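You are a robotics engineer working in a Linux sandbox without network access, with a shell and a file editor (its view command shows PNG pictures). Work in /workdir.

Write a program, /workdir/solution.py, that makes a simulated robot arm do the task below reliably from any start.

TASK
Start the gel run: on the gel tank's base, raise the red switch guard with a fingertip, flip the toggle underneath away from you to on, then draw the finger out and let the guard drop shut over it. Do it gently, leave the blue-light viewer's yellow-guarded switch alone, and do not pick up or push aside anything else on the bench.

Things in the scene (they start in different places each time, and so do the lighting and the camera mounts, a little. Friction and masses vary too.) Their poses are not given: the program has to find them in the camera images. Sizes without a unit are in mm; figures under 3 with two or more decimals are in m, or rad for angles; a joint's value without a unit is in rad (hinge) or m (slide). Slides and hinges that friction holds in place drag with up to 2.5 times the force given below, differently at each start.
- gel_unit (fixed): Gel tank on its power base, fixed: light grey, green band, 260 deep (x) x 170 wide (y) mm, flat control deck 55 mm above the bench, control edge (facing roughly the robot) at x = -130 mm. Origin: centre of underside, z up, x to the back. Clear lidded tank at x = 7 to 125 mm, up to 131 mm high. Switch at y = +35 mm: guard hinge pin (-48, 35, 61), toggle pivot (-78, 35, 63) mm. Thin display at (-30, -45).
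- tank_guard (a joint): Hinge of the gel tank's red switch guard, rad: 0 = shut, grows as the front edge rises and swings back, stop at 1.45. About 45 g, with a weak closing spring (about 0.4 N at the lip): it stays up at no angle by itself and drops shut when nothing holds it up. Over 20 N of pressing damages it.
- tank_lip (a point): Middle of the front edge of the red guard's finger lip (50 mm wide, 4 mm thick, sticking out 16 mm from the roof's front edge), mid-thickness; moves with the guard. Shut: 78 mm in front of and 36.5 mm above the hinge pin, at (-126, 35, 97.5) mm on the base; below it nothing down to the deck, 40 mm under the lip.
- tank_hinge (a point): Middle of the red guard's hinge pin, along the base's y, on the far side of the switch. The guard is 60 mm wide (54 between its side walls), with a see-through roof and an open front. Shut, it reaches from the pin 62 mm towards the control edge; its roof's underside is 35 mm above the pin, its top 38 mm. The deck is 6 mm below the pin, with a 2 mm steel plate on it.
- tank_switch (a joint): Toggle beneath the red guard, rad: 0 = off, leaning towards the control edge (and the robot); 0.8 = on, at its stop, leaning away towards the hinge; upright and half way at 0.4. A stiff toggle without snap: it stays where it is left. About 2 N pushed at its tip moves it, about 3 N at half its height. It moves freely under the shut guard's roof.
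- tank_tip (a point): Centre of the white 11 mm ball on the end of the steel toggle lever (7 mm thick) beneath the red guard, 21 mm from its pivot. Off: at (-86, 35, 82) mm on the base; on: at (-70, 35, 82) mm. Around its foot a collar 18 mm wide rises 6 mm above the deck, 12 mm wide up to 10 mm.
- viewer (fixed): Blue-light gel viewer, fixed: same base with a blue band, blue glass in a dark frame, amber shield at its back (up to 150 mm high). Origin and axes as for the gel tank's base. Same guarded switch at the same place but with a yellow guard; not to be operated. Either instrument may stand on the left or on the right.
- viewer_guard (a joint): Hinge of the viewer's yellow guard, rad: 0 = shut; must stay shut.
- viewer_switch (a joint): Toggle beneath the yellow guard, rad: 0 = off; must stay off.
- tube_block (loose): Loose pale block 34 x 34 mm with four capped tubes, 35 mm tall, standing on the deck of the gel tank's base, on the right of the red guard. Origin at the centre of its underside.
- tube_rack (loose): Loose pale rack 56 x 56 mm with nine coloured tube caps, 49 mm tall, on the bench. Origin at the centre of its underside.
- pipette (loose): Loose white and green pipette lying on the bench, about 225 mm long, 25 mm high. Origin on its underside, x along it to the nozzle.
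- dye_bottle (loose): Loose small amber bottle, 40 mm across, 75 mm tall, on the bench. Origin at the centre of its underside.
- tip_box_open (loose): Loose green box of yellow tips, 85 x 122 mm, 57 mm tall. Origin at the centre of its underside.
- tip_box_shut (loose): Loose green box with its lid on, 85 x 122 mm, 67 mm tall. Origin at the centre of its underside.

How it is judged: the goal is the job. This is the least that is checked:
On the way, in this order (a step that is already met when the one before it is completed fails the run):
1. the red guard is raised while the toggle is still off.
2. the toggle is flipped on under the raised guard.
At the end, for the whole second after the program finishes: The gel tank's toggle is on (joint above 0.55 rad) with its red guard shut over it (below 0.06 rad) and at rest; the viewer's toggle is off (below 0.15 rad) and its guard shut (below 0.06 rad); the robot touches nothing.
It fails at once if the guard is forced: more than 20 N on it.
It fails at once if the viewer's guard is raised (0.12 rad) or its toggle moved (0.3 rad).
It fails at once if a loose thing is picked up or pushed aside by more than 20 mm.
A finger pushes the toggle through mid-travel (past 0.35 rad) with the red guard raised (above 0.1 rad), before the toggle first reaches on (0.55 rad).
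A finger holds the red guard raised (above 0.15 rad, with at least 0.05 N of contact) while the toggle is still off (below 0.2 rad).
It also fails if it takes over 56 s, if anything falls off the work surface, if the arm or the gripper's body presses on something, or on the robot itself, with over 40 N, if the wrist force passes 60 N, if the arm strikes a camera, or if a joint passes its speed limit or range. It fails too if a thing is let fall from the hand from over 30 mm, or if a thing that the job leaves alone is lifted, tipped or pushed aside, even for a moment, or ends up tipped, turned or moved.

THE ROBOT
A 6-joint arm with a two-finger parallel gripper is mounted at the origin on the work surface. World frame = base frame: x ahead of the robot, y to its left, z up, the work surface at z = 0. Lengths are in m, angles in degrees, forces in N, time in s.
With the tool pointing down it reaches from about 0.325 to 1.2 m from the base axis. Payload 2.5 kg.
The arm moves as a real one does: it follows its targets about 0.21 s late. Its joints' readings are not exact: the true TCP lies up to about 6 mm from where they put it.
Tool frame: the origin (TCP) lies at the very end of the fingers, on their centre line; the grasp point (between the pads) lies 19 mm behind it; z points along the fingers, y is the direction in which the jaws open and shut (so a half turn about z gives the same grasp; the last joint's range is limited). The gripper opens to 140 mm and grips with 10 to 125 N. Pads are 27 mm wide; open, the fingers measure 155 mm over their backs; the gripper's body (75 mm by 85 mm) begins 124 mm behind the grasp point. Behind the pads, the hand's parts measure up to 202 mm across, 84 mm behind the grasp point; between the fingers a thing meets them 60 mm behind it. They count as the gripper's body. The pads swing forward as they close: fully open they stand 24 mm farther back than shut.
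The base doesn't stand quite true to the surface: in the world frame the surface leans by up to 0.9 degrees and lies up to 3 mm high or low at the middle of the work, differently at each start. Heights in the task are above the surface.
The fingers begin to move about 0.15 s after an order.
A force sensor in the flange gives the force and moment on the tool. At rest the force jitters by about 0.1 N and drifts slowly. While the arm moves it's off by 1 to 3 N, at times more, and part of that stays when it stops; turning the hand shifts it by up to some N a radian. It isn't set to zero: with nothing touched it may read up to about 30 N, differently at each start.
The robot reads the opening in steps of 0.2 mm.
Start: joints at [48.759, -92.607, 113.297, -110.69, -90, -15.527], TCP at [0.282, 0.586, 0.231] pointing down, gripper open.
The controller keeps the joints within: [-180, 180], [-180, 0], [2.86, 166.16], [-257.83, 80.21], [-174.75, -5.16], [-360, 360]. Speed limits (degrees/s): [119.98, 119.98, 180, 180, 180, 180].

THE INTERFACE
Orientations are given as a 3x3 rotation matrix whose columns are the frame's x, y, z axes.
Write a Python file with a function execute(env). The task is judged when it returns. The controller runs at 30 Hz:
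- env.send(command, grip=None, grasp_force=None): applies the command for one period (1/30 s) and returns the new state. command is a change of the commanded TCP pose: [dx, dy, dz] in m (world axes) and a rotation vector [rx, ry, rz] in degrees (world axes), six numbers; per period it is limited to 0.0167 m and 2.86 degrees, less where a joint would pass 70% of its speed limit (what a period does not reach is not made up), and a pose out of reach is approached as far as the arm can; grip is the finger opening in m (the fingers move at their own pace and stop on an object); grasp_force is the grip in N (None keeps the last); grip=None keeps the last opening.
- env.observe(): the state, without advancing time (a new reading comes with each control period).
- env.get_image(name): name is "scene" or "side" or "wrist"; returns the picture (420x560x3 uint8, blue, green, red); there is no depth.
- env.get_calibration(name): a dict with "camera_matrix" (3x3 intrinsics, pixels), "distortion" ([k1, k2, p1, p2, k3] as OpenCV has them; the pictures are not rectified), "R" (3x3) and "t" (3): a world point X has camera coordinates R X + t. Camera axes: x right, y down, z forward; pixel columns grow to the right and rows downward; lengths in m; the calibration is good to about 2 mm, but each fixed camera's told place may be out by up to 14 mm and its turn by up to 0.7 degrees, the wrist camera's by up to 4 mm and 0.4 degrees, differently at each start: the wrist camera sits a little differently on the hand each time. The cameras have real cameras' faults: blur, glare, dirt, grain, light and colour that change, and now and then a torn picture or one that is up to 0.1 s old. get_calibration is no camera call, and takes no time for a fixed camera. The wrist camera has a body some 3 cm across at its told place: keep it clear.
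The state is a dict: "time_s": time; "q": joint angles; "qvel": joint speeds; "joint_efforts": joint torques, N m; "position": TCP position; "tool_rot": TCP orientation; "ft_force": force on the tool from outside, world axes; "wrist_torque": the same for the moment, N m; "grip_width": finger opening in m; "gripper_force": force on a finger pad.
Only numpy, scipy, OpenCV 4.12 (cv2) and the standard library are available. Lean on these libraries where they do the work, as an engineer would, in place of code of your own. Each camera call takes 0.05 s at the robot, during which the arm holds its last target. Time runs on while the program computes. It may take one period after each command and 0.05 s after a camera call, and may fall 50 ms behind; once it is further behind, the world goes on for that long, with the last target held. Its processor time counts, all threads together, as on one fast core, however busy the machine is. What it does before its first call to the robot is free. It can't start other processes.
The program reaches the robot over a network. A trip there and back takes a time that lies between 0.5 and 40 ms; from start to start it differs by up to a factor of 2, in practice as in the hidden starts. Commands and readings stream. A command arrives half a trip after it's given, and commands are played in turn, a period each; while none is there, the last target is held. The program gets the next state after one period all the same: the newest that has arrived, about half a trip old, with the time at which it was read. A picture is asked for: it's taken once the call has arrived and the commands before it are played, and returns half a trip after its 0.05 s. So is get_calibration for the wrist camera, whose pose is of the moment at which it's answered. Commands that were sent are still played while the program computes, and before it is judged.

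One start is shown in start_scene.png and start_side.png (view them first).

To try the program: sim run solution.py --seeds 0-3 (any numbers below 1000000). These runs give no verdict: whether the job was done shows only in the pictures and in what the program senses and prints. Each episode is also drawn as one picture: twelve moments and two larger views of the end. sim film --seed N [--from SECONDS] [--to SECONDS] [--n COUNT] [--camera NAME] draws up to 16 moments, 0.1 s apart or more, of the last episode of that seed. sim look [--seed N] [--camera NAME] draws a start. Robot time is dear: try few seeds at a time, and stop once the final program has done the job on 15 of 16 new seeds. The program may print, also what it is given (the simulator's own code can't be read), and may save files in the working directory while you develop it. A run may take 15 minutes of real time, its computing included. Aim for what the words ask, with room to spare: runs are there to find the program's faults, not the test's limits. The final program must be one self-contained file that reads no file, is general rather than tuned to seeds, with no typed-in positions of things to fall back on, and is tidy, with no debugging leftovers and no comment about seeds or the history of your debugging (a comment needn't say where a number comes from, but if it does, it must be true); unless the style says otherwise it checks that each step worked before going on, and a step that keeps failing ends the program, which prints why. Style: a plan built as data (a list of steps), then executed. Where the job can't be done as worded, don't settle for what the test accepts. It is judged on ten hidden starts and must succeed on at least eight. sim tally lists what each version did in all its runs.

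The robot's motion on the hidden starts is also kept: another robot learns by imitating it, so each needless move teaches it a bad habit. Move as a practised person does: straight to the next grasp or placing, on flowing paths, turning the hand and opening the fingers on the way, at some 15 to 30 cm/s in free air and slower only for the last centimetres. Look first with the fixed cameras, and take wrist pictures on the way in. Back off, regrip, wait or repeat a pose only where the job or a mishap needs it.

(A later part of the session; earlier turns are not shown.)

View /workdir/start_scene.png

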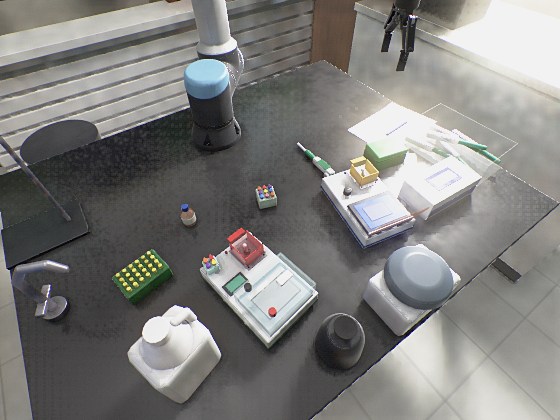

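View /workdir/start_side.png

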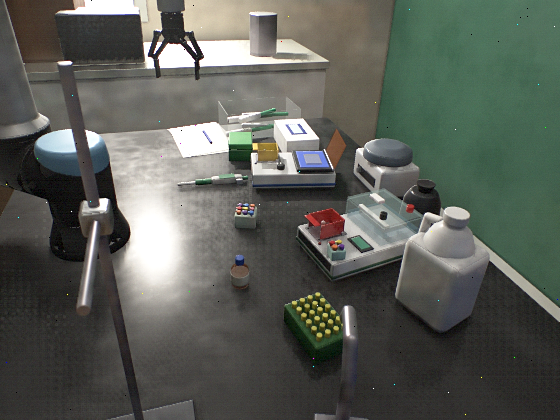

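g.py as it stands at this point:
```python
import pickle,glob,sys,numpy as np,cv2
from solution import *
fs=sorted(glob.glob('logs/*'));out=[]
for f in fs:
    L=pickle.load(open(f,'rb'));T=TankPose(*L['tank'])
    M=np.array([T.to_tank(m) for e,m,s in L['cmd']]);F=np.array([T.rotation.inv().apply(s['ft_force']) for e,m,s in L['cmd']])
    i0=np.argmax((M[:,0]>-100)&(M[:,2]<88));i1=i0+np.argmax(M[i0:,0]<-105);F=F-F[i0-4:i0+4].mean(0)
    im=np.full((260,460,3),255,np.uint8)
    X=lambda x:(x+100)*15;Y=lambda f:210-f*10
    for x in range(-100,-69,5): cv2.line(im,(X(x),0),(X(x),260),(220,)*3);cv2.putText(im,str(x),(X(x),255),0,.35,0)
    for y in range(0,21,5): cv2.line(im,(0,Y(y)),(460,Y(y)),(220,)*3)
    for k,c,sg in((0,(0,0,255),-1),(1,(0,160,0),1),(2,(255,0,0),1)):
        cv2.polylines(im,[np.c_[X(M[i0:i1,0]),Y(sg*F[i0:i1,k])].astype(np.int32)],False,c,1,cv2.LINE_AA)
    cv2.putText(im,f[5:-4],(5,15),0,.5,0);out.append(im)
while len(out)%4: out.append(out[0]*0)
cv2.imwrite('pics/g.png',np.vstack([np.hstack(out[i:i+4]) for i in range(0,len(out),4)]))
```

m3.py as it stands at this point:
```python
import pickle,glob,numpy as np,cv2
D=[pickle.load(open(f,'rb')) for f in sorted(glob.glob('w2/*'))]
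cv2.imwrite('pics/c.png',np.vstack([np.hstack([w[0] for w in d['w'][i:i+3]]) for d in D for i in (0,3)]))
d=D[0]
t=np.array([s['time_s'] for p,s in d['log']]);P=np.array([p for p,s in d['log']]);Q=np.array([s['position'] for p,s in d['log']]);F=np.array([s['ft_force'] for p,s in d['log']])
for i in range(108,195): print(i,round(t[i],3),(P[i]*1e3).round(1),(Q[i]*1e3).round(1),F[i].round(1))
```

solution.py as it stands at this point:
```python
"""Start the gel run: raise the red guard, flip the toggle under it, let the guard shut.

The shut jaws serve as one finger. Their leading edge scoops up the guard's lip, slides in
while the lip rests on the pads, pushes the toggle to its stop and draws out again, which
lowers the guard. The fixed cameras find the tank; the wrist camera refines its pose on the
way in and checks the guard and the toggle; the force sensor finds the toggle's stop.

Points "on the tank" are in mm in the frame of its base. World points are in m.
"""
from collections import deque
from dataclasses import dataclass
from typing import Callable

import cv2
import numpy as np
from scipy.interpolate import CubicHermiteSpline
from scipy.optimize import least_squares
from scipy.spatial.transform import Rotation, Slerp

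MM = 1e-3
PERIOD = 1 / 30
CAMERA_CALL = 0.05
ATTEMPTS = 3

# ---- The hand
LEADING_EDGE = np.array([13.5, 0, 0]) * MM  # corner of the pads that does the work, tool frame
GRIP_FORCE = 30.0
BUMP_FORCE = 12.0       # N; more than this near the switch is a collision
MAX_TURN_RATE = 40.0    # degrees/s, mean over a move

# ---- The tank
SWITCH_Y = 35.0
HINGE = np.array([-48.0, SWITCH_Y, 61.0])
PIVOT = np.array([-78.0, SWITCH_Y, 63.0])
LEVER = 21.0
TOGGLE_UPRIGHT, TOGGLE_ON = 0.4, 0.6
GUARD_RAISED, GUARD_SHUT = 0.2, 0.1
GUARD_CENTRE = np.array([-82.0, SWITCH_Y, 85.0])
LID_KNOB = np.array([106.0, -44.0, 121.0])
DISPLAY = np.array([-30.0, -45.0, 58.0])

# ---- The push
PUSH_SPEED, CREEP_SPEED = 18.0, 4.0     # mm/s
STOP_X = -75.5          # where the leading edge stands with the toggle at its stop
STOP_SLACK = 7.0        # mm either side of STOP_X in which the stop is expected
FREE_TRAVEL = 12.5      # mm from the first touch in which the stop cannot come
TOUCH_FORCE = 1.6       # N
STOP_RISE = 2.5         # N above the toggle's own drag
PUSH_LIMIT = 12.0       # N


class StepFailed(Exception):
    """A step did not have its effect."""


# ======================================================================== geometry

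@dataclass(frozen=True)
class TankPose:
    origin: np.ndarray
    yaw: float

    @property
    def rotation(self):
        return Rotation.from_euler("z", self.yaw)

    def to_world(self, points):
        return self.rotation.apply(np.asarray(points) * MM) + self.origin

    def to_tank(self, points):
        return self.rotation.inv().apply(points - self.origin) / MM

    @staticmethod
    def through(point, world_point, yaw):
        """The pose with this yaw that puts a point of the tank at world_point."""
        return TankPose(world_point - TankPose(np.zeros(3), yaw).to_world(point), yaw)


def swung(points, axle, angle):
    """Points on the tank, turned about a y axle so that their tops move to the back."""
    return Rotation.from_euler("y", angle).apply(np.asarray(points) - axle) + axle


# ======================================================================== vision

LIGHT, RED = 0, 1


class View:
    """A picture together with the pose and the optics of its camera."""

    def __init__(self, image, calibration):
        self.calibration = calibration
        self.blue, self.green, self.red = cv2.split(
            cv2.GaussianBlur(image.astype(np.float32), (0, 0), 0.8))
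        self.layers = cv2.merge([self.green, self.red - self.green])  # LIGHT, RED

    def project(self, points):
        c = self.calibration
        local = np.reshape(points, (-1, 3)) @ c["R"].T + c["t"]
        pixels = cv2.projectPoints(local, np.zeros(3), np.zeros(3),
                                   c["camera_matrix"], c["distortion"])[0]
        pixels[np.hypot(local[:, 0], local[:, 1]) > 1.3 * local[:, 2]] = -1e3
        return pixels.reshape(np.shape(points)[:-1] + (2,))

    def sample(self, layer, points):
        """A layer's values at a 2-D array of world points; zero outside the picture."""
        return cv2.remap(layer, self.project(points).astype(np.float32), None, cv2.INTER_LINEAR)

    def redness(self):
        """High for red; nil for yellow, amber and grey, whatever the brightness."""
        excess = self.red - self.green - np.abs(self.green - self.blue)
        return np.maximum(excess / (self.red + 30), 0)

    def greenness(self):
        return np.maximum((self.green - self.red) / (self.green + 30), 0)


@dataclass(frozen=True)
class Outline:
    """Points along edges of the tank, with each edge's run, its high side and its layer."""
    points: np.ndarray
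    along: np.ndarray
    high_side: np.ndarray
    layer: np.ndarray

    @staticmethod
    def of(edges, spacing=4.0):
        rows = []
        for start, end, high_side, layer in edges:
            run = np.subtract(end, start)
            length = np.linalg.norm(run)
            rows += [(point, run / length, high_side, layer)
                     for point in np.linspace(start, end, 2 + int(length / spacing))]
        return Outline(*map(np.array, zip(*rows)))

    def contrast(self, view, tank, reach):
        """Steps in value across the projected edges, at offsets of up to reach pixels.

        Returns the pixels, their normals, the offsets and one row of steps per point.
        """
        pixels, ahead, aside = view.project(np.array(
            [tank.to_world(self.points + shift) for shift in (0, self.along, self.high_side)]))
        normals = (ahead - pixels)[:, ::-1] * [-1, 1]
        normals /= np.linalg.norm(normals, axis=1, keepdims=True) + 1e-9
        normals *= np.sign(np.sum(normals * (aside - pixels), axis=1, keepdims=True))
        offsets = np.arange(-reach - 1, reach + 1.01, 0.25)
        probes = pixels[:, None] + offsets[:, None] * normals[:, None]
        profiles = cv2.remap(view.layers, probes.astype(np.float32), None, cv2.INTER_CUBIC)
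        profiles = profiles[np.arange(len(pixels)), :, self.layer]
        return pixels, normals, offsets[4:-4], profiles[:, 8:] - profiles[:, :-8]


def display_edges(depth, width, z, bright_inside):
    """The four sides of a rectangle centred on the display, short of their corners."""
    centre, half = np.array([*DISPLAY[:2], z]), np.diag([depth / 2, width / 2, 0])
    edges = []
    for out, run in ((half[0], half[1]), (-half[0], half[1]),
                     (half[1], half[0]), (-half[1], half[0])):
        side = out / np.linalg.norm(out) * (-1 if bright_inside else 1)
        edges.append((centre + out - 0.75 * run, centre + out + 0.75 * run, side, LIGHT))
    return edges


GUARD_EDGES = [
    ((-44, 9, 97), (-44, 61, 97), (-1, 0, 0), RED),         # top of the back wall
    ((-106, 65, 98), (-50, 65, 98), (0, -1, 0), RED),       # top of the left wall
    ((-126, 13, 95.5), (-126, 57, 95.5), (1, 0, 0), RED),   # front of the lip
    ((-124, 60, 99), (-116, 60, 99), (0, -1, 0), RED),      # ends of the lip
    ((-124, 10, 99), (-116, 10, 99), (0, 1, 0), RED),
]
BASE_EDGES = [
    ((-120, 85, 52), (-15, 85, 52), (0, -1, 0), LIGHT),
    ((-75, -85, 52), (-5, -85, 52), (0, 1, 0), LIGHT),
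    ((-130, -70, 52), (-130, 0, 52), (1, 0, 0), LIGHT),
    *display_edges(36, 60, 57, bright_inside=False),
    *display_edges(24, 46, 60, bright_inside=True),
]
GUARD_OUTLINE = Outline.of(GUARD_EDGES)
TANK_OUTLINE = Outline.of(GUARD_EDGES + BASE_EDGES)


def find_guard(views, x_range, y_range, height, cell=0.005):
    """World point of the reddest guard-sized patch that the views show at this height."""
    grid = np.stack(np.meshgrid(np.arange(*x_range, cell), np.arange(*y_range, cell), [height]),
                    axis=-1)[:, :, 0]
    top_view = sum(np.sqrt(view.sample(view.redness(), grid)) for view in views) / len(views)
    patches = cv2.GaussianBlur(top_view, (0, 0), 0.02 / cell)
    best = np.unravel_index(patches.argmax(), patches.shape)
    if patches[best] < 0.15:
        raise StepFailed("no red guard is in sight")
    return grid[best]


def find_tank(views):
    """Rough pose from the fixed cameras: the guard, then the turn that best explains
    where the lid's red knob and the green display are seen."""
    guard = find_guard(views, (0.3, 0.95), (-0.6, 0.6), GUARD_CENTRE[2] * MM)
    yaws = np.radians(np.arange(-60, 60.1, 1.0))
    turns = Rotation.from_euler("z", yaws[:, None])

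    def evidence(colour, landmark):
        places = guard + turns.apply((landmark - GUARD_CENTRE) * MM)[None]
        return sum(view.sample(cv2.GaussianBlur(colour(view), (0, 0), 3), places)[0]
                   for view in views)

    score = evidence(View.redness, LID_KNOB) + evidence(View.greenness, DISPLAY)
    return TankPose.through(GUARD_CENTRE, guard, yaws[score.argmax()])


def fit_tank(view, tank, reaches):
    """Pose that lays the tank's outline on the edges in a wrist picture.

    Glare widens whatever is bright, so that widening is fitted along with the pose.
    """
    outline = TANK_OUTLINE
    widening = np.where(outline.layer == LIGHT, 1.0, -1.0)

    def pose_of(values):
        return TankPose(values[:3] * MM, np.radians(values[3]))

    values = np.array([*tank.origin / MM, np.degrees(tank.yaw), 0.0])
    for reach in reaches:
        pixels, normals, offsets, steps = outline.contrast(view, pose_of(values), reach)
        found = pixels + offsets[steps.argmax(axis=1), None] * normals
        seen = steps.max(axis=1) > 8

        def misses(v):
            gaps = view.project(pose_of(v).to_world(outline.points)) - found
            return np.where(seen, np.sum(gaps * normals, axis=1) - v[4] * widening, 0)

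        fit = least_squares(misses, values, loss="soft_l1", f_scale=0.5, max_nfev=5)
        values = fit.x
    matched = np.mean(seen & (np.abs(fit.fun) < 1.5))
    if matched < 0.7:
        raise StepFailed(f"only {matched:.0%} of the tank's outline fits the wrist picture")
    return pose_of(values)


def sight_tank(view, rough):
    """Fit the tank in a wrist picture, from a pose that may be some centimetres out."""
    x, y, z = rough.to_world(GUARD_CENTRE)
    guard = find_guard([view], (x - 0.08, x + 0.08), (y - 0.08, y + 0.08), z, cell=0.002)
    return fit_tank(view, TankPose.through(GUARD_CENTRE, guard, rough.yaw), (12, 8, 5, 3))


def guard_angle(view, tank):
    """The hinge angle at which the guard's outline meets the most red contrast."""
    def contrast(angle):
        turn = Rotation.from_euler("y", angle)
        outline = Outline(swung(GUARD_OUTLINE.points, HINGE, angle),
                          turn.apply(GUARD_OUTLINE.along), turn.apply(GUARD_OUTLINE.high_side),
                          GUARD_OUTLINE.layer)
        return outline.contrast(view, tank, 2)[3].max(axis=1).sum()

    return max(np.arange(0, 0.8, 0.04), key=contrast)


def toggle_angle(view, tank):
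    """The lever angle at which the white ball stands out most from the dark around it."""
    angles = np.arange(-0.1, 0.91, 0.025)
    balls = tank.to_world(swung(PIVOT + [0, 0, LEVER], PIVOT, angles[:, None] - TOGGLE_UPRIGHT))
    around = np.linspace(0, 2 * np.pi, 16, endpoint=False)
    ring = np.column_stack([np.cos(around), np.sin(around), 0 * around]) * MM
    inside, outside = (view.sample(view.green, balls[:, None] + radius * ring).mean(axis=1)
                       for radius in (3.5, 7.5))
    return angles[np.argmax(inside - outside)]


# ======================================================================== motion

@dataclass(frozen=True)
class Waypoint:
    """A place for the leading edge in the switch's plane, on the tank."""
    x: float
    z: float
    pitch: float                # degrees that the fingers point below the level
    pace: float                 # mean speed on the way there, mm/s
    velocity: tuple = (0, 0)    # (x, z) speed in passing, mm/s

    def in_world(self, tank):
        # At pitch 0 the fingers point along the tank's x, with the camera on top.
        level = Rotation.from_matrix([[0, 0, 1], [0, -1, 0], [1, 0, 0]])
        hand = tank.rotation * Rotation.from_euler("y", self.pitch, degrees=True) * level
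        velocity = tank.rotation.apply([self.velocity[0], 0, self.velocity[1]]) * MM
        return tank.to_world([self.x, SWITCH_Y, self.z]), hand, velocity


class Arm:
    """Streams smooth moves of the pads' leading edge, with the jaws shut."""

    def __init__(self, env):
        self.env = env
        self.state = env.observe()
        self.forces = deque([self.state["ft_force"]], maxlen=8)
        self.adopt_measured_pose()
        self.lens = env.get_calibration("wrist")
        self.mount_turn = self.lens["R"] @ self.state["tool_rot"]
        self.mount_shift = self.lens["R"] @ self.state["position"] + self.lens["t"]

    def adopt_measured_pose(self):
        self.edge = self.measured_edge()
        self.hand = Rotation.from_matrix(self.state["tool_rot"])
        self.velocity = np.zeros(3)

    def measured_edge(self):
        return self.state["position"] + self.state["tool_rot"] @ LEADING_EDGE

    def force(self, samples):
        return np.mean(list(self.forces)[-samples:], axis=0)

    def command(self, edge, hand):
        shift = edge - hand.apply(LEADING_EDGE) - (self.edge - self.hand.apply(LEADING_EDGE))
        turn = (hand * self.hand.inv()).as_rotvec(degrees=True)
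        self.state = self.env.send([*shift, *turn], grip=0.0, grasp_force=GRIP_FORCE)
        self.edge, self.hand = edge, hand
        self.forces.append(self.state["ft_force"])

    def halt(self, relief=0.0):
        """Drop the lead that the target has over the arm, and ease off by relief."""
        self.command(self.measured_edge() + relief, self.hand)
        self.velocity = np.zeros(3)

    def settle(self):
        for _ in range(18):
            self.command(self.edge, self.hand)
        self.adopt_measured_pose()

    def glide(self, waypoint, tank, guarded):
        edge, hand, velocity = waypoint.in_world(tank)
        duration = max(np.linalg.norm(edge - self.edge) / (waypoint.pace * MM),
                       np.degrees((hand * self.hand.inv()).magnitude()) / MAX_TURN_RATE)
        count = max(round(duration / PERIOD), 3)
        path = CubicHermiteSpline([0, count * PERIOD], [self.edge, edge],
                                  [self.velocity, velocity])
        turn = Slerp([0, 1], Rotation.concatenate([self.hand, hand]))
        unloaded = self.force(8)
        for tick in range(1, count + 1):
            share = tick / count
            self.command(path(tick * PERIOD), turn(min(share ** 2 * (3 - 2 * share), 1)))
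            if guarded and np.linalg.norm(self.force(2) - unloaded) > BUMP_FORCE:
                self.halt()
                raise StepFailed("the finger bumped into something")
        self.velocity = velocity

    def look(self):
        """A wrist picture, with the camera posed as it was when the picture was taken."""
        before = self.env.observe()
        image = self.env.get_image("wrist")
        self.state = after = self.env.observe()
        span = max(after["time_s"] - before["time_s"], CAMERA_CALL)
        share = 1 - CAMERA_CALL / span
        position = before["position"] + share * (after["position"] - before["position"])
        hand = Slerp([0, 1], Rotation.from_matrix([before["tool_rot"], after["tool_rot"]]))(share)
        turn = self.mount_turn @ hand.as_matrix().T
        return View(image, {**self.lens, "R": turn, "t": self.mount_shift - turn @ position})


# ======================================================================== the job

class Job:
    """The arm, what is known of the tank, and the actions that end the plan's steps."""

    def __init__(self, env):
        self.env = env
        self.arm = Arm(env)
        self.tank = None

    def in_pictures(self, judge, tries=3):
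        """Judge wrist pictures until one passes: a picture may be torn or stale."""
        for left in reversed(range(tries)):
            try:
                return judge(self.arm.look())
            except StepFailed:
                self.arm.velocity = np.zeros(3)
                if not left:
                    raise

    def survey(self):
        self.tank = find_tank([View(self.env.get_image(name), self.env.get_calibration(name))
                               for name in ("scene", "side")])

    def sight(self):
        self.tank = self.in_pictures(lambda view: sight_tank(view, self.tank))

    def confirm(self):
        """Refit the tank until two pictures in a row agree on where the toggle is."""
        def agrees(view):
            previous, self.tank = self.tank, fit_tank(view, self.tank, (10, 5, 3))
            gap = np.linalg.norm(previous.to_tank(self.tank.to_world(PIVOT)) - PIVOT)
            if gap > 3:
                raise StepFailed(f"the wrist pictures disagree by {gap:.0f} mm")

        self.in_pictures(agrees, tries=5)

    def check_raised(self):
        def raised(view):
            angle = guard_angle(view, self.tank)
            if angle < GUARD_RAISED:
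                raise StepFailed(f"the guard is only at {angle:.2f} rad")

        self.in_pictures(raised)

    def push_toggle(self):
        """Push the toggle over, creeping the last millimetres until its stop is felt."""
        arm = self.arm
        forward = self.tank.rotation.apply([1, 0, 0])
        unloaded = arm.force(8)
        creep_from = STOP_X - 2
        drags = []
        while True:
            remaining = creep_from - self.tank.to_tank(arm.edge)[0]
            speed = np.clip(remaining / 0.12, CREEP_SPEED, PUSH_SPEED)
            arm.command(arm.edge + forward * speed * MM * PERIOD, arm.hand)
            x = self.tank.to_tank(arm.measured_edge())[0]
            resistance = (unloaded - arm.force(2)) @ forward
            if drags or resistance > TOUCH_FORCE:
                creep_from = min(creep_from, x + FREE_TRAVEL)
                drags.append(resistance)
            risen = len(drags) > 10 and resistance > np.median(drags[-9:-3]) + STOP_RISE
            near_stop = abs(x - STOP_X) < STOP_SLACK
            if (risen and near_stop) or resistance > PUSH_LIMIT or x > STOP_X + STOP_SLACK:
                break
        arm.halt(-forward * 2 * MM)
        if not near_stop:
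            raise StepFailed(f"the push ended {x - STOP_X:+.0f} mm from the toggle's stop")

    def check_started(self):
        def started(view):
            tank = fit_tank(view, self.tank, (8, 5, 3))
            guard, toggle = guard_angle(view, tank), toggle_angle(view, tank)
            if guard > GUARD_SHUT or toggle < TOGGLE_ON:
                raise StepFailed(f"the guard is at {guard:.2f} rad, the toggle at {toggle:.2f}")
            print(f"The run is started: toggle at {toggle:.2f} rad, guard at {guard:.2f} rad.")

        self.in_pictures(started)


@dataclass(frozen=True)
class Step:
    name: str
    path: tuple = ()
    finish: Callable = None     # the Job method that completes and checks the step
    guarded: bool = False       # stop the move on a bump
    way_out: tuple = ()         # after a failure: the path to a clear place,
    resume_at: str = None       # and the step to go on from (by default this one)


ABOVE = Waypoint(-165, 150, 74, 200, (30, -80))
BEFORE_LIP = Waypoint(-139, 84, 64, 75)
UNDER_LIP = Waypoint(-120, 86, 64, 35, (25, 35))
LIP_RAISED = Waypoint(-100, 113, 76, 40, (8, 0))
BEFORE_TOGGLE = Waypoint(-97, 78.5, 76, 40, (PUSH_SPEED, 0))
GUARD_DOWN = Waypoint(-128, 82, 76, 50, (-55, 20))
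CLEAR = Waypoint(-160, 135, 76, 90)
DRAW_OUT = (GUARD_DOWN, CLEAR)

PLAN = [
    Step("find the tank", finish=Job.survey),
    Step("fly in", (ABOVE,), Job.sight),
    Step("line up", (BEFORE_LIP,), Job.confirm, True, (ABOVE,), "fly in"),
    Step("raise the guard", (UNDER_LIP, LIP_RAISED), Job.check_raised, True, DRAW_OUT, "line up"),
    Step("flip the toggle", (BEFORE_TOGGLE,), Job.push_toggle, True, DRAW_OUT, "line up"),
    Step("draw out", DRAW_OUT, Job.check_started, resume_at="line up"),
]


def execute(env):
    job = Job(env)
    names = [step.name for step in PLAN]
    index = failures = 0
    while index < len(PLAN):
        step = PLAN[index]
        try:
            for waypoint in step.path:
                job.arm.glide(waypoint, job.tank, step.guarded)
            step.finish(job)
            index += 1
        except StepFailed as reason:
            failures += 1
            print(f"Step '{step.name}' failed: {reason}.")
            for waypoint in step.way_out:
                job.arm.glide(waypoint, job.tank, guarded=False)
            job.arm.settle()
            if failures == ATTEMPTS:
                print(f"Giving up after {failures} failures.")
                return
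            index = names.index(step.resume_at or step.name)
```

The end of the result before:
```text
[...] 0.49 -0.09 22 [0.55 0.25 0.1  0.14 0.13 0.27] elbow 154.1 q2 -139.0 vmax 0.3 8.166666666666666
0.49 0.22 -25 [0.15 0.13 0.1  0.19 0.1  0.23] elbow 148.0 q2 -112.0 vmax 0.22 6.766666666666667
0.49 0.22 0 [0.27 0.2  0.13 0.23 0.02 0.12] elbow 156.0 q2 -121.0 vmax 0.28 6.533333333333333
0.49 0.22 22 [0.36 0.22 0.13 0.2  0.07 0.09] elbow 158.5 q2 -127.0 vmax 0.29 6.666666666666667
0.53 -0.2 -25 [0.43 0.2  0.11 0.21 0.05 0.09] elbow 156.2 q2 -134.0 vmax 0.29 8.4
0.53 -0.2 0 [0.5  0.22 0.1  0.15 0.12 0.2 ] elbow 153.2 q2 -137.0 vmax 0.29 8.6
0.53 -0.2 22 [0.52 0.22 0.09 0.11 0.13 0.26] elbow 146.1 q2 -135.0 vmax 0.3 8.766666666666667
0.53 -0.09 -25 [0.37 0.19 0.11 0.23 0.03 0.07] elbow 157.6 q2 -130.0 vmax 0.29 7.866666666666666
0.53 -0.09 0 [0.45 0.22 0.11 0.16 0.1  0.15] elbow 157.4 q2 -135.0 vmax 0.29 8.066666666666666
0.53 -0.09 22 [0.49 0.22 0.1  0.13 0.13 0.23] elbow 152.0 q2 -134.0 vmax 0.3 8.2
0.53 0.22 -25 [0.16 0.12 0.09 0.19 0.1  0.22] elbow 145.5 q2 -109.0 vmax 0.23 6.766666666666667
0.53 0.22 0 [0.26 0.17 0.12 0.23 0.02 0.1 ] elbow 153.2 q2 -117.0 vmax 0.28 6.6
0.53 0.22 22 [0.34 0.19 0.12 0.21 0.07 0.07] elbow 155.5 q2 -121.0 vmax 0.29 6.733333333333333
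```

```bash
cd /workdir; python3 - <<'E'
s=open('solution.py').read()
s=s.replace('''STOP_X = -75.5 ''','''PUSH_SLOPE = 0.22       # the push climbs with the near side of the ball, so as not to rub
STOP_X = -75.5 ''')
s=s.replace('''        unloaded = arm.force(8)
        creep''','''        course = self.tank.rotation.apply([1, 0, PUSH_SLOPE]) * MM
        unloaded = arm.force(8)
        creep''')
s=s.replace("arm.edge + forward * speed * MM * PERIOD","arm.edge + course * speed * PERIOD").replace("arm.halt(-forward * 2 * MM)","arm.halt(relief=-2 * course)")
s=s.replace("Waypoint(-97, 78.5, 76, 40, (PUSH_SPEED, 0))","Waypoint(-97, 76.5, 76, 45, (PUSH_SPEED, 0))").replace("Waypoint(-139, 84, 64, 75)","Waypoint(-139, 84, 64, 80)")
s=s.replace('''Step("fly in", (ABOVE,), Job.sight),''','''Step("fly in", (ABOVE,), Job.sight, resume_at="find the tank"),''').replace('True, (ABOVE,), "fly in")','True, (CLEAR,), "fly in")')
s=s.replace('''    return fit_tank(view, TankPose.through(GUARD_CENTRE, guard, rough.yaw), (12, 8, 5, 3))
''','''    for turn in np.radians([0, -8, 8]):
        start = TankPose.through(GUARD_CENTRE, guard, rough.yaw + turn)
        with suppress(StepFailed):
            return fit_tank(view, start, (14, 9, 5, 3))
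    raise StepFailed("the tank's outline does not fit the wrist picture")
''').replace("from dataclasses","from contextlib import suppress\nfrom dataclasses")
open('solution.py','w').write(s)
E
cat solution.py devtail.py > dev.py; mkdir -p old; mv logs/* old/; sim run dev.py --seeds 4-9; python3 g.py
cat > a.py <<'E'
import pickle,glob,sys,numpy as np,cv2
import solution as S
from solution import *
np.set_printoptions(precision=1,suppress=True,linewidth=170,sign=' ')
def matched(v,T):
    p,n,o,st=TANK_OUTLINE.contrast(v,T,3);return np.mean((st.max(1)>8)&(abs(o[st.argmax(1)])<1.5))
rows=[]
for f in sorted(glob.glob(sys.argv[1] if len(sys.argv)>1 else 'logs/*')):
    L=pickle.load(open(f,'rb'));T=TankPose(*L['tank']);V=[View(v[0],v[1]) for v in L['views']]
    C=find_tank([View(*x) for x in L['fixed']]);e=lambda P:T.to_tank(P.to_world(PIVOT))-PIVOT
    x,y,z=C.to_world(GUARD_CENTRE);g=find_guard([V[0]],(x-.08,x+.08),(y-.08,y+.08),z,.002)
    o=f'{f[5:-4]:9} coarse {e(C)} {np.degrees(C.yaw-T.yaw):4.1f} init {(T.to_tank(g)-GUARD_CENTRE)[:2]}'
    for i in (0,1,-1):
        try: P=sight_tank(V[0],C) if i==0 else fit_tank(V[i],T,(8,5,3));o+=f' | {e(P)} {matched(V[i],P):.2f}'
        except StepFailed as x: o+=' | '+str(x)
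    print(o,'guard',round(guard_angle(V[-2],T),2),len(V))
    ims=[v[0][20:300,120:400] for v in L['views']];rows.append(np.hstack(ims[:2]+ims[-2:]))
if len(rows)%2: rows.append(rows[0]*0)
cv2.imwrite('pics/c.png',cv2.resize(np.vstack([np.hstack(rows[i:i+2]) for i in range(0,len(rows),2)]),None,fx=.85,fy=.85,interpolation=cv2.INTER_AREA))
E
python3 a.py 'old/*';python3 a.py
```

View /workdir/pics/g.png

View /workdir/pics/c.png

```text
seed 4: ran (10.39 s)
  peaks (forces smoothed over 0.04 s; joint_speed as a share of its limit): {'wrist_N': 8.02, 'joint_speed': 0.21}
  printed:
    The run is started: toggle at 0.80 rad, guard at 0.00 rad.
    650_184 yaw -12 views 4
seed 5: ran (12.35 s)
  peaks (forces smoothed over 0.04 s; joint_speed as a share of its limit): {'wrist_N': 11.13, 'joint_speed': 0.47}
  printed:
    The run is started: toggle at 0.85 rad, guard at 0.00 rad.
    601_-191 yaw -7 views 4
seed 6: ran (11.36 s, 0.05 s of it while the program computed)
  peaks (forces smoothed over 0.04 s; joint_speed as a share of its limit): {'wrist_N': 8.4, 'joint_speed': 0.22}
  printed:
    The run is started: toggle at 0.77 rad, guard at 0.04 rad.
    622_176 yaw -4 views 4
seed 7: ran (12.58 s)
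  peaks (forces smoothed over 0.04 s; joint_speed as a share of its limit): {'wrist_N': 9.82, 'joint_speed': 0.41}
  printed:
    The run is started: toggle at 0.80 rad, guard at 0.00 rad.
    610_-163 yaw -8 views 4
seed 8: ran (14.63 s)
  peaks (forces smoothed over 0.04 s; joint_speed as a share of its limit): {'wrist_N': 11.2, 'joint_speed': 0.31}
  printed:
    Step 'raise the guard' failed: the finger bumped into something.
    The run is started: toggle at 0.82 rad, guard at 0.00 rad.
    609_210 yaw 8 views 5
seed 9: ran (12.57 s)
  peaks (forces smoothed over 0.04 s; joint_speed as a share of its limit): {'wrist_N': 7.55, 'joint_speed': 0.45}
  printed:
    The run is started: toggle at 0.85 rad, guard at 0.00 rad.
    638_-162 yaw 8 views 4
seed 4 drawn, picture: /workdir/pics/film_26_4.png
seed 5 drawn, picture: /workdir/pics/film_26_5.png
seed 6 drawn, picture: /workdir/pics/film_26_6.png
seed 7 drawn, picture: /workdir/pics/film_26_7.png
seed 8 drawn, picture: /workdir/pics/film_26_8.png
seed 9 drawn, picture: /workdir/pics/film_26_9.png
6 run
98_-185   coarse [15.  -7.8  3. ] -1.3 init [ 9.2 -1.5] | [ 0.3  0.4  0.4] 0.90 | [ 0. -0. -0.] 0.89 | [-0.5  0.1 -0.1] 0.90 guard 0.4 4
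04_172    coarse [ 17.6   4.9   4.5] -1.6 init [ 6.8 -1.5] | [-0.2 -0.4 -0.3] 0.94 | [ 0.  0.  0.] 0.86 | [-1.2  0.2  1.3] 0.85 guard 0.36 4
13_-183   coarse [ 12.5 -11.9   4.2] -0.3 init [ 11.1   0.6] | [ 0.5 -0.  -0. ] 0.97 | [-0. -0. -0.] 0.90 | [-1.1  0.3 -0.1] 0.93 guard 0.36 4
27_172    coarse [  4.4  20.2   0.1] -4.9 init [11.7 -0.3] | [-0.6  0.4  0.3] 0.78 | [ 0.  0. -0.] 0.70 | [ 0.3  0.6 -0.4] 0.61 guard 0.36 4
601_-191  coarse [  2.7 -14.    7.6]  2.2 init [ 3.2 -2. ] | [-0.4  0.1 -0.2] 0.94 | [ 0.  -0.  -0.1] 0.74 | [-1.1 -0.3 -0.5] 0.88 guard 0.44 4
609_210   coarse [ 15.7 -10.5   4.1] -1.0 init [ 6.6 -3.1] | [ 1.   0.2 -1.1] 0.92 | [ 0.9  0.3 -1.1] 0.97 | [ 1.1  0.1 -0.9] 0.94 guard 0.4 5
610_-163  coarse [ 4.9  6.7  3.5] -3.8 init [14.3 -1.8] | [-0.3 -0.1 -0.3] 0.90 | [-0.  0.  0.] 0.84 | [-0.4 -0.2  0. ] 0.84 guard 0.4 4
622_176   coarse [ 15.2  24.4   0.1] -5.0 init [13.  -1.5] | [ 0.1  0.2  0.4] 0.97 | [ 0. -0.  0.] 0.97 | [ 0.3  0.4  0.1] 0.99 guard 0.4 4
638_-162  coarse [ 3.3  3.1  2.3] -0.7 init [ 6.7 -1.4] | [ 0.2  0.1  0.4] 0.99 | [ 0.  0. -0.] 0.94 | [-0.4 -0.1 -0.1] 0.97 guard 0.4 4
650_184   coarse [ 2.4 -0.8  5.2] -2.7 init [ 6.3  0.3] | [-0.9  0.5 -0. ] 0.94 | [-0. -0.  0.] 0.95 | [-1.3  0.4  0.4] 0.95 guard 0.4 4
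```

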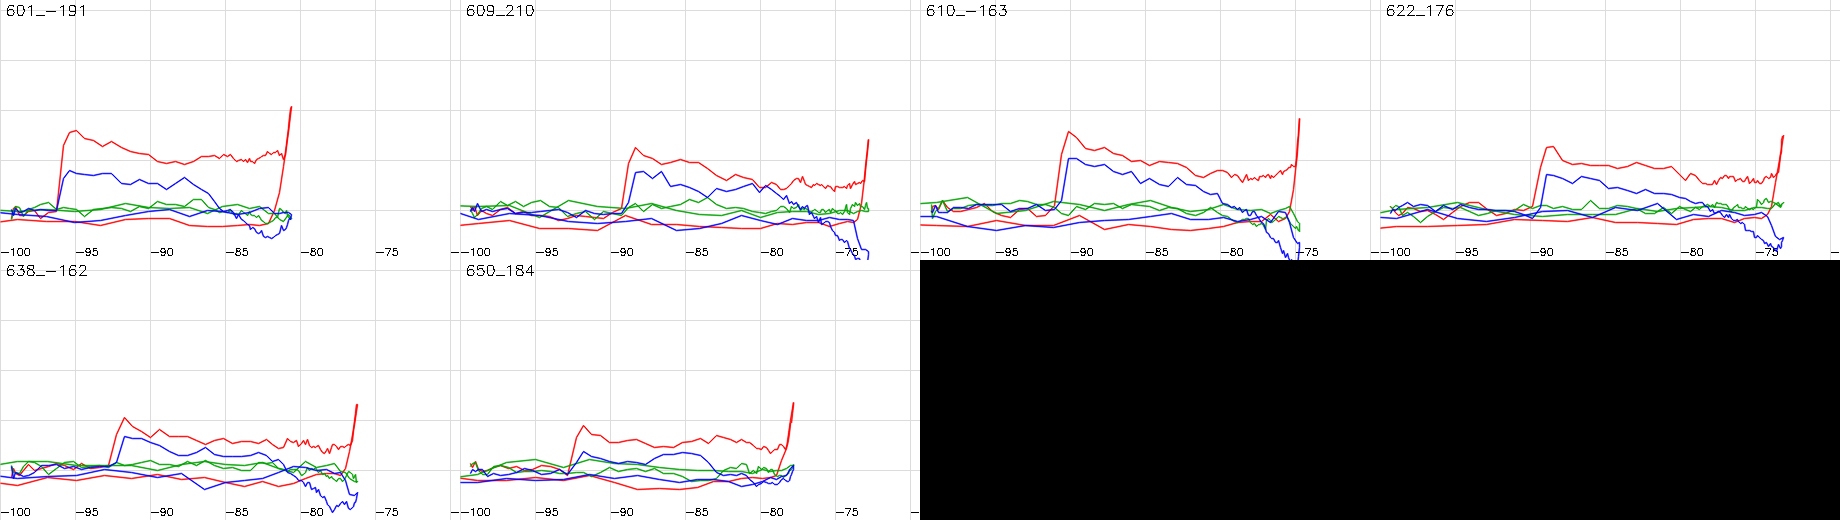

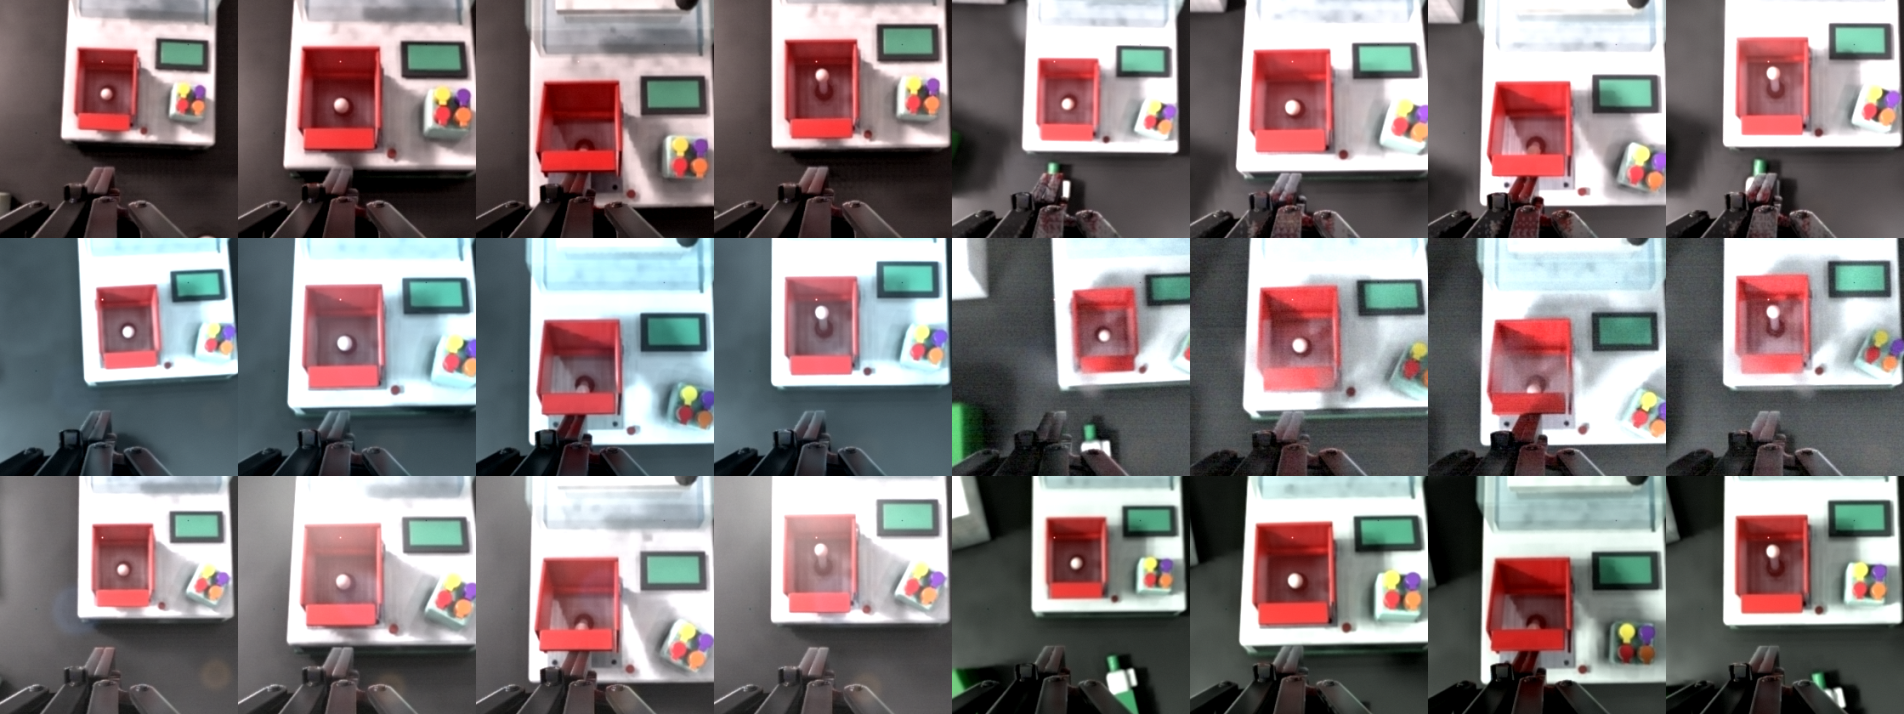

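```bash
cd /workdir; cat > b.py <<'E'
import pickle,glob,sys,numpy as np,cv2
from solution import *
np.set_printoptions(precision=1,suppress=True,linewidth=170,sign=' ')
L=pickle.load(open('logs/609_210.pkl','rb'));T=TankPose(*L['tank'])
for e,m,s in L['cmd']:
    if 3.4<s['time_s']<5.2: print(round(s['time_s'],2),T.to_tank(e),T.to_tank(m),T.rotation.inv().apply(s['ft_force']))
out=[]
for f in sorted(glob.glob('logs/*')):
    L=pickle.load(open(f,'rb'));out.append(np.vstack([cv2.resize(v[0][195:265,205:275],None,fx=4,fy=4,interpolation=cv2.INTER_CUBIC) for v in L['views'][:2]+L['views'][-2:]]))
    for k in range(4):
        for u in (226.9,251.3): cv2.circle(out[-1],(int((u-205+.5)*4),int((221.9-195+.5)*4)+280*k),2,(0,255,0),-1)
cv2.imwrite('pics/c.png',np.hstack(out))
E
python3 b.py; sim film --seed 8 --from 3.6 --to 5.1 --n 16 --camera wrist
```

View /workdir/pics/c.png

```text
3.42 [-134.5   35.6   82.1] [-137.8   35.4   83.6] [-3.2  5.8  8.3]
3.45 [-133.2   35.6   81.8] [-137.5   35.5   83.3] [-2.9  6.1  8. ]
3.48 [-131.7   35.6   81.7] [-137.    35.5   83. ] [-2.7  5.8  8.1]
3.52 [-130.2   35.6   81.5] [-136.4   35.6   82.7] [-2.4  5.4  8. ]
3.55 [-128.6   35.6   81.5] [-135.5   35.6   82.5] [-2.4  5.7  7.9]
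3.58 [-127.    35.5   81.5] [-134.6   35.6   82.3] [-3.1  5.   7.8]
3.62 [-125.4   35.5   81.6] [-133.5   35.6   82.1] [-2.6  5.8  7.6]
3.65 [-123.9   35.5   81.9] [-132.3   35.6   82. ] [-2.   5.9  8.1]
3.68 [-122.5   35.5   82.4] [-131.    35.6   81.9] [-1.6  6.2  7.7]
3.72 [-121.2   35.5   83. ] [-129.6   35.6   81.8] [-1.9  5.8  8.1]
3.75 [-120.    35.5   83.8] [-128.2   35.5   81.9] [-1.9  5.4  7.4]
3.78 [-119.1   35.5   84.9] [-126.8   35.5   82. ] [-1.8  5.7  8.1]
3.82 [-118.2   35.5   86.1] [-125.4   35.5   82.3] [-2.   5.7  7.2]
3.85 [-117.3   35.5   87.3] [-124.1   35.5   82.7] [-1.7  5.2  7.5]
3.88 [-116.4   35.5   88.6] [-122.9   35.5   83.2] [-2.4  5.2  7.7]
3.92 [-115.5   35.5   90. ] [-121.8   35.5   83.9] [-2.   7.   7.1]
3.95 [-114.5   35.5   91.4] [-120.7   35.5   84.7] [-1.5  5.8  7.5]
3.98 [-113.6   35.5   92.8] [-119.7   35.5   85.6] [-2.1  5.3  7.4]
4.02 [-112.6   35.4   94.2] [-118.7   35.5   86.5] [-10.5   5.7  11.6]
4.05 [-111.6   35.4   95.7] [-118.    35.5   87.3] [-20.5   6.   15.2]
4.08 [-118.    35.5   87.3] [-117.    35.5   88.5] [-5.8  6.3  8.9]
4.12 [-118.3   35.5   86.9] [-116.    35.5   89.7] [-3.5  5.4  8.5]
4.15 [-119.1   35.5   85.8] [-115.3   35.5   90.4] [-3.8  5.6 10. ]
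4.18 [-120.2   35.5   84.3] [-115.5   35.5   90.2] [-4.7  5.9  9.2]
4.22 [-121.7   35.5   82.7] [-116.1   35.5   89.4] [-4.2  6.5  7.8]
4.25 [-123.4   35.5   81.5] [-117.    35.5   88.2] [-3.   5.6  7.4]
4.28 [-125.2   35.5   80.7] [-117.9   35.5   86.8] [-2.1  6.1  7.5]
4.32 [-127.1   35.5   80.9] [-118.8   35.5   85.5] [-2.5  5.3  8. ]
4.35 [-129.    35.5   81.8] [-119.8   35.5   84.2] [-1.9  6.   7.9]
4.38 [-130.9   35.5   83.3] [-120.9   35.5   83.3] [-1.2  6.8  8.5]
4.42 [-132.9   35.6   85.3] [-122.    35.4   82.9] [-0.4  5.8  9.1]
4.45 [-134.9   35.6   87.6] [-123.5   35.4   82.8] [ 0.3  5.3  8.7]
4.48 [-137.    35.6   90.4] [-125.1   35.4   83. ] [-0.9  5.   8.1]
4.52 [-139.    35.6   93.4] [-126.9   35.5   83.6] [-1.5  5.4  8.7]
4.55 [-141.1   35.6   96.7] [-128.9   35.5   84.6] [-2.   6.4  8.8]
4.58 [-143.1   35.6  100.1] [-130.9   35.5   86.1] [-1.4  5.4  8.9]
4.62 [-145.1   35.6  103.7] [-132.9   35.5   87.9] [-1.2  5.9  8.8]
4.65 [-147.    35.6  107.3] [-134.9   35.5   90.1] [-1.7  5.6  9. ]
4.68 [-148.8   35.6  110.9] [-136.9   35.5   92.6] [-1.5  6.2  8.7]
4.72 [-150.5   35.6  114.5] [-138.9   35.5   95.3] [-2.1  5.5  7.8]
4.75 [-152.1   35.7  117.9] [-140.9   35.5   98.3] [-1.7  6.4  7.9]
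4.78 [-153.6   35.7  121.1] [-142.8   35.6  101.5] [-1.8  6.   7.8]
4.82 [-155.    35.7  124.2] [-144.7   35.6  104.7] [-1.2  6.6  8.3]
4.85 [-156.2   35.7  126.9] [-146.5   35.6  108. ] [-1.5  5.9  9.5]
4.88 [-157.2   35.7  129.2] [-148.2   35.6  111.3] [-1.5  5.4  9.4]
4.92 [-158.    35.7  131.2] [-149.8   35.6  114.5] [-2.4  6.7  9.4]
4.95 [-158.6   35.7  132.6] [-151.3   35.6  117.6] [-2.2  6.7  9.2]
4.98 [-159.    35.7  133.5] [-152.6   35.7  120.5] [-3.2  6.2  9.2]
5.02 [-159.1   35.7  133.9] [-153.9   35.7  123.1] [-2.3  4.9  9.3]
5.05 [-159.1   35.7  133.9] [-155.    35.7  125.5] [-2.8  5.6  9.7]
5.08 [-159.1   35.7  133.9] [-155.9   35.7  127.5] [-2.3  5.6  9.6]
5.12 [-159.1   35.7  133.9] [-156.6   35.7  129.1] [-2.3  5.9  9.1]
5.15 [-159.1   35.7  133.9] [-157.2   35.7  130.3] [-1.7  5.1  9.5]
5.18 [-159.1   35.7  133.9] [-157.6   35.7  131.3] [-2.3  5.8  9.1]
picture: /workdir/pics/part_1_8.png
```

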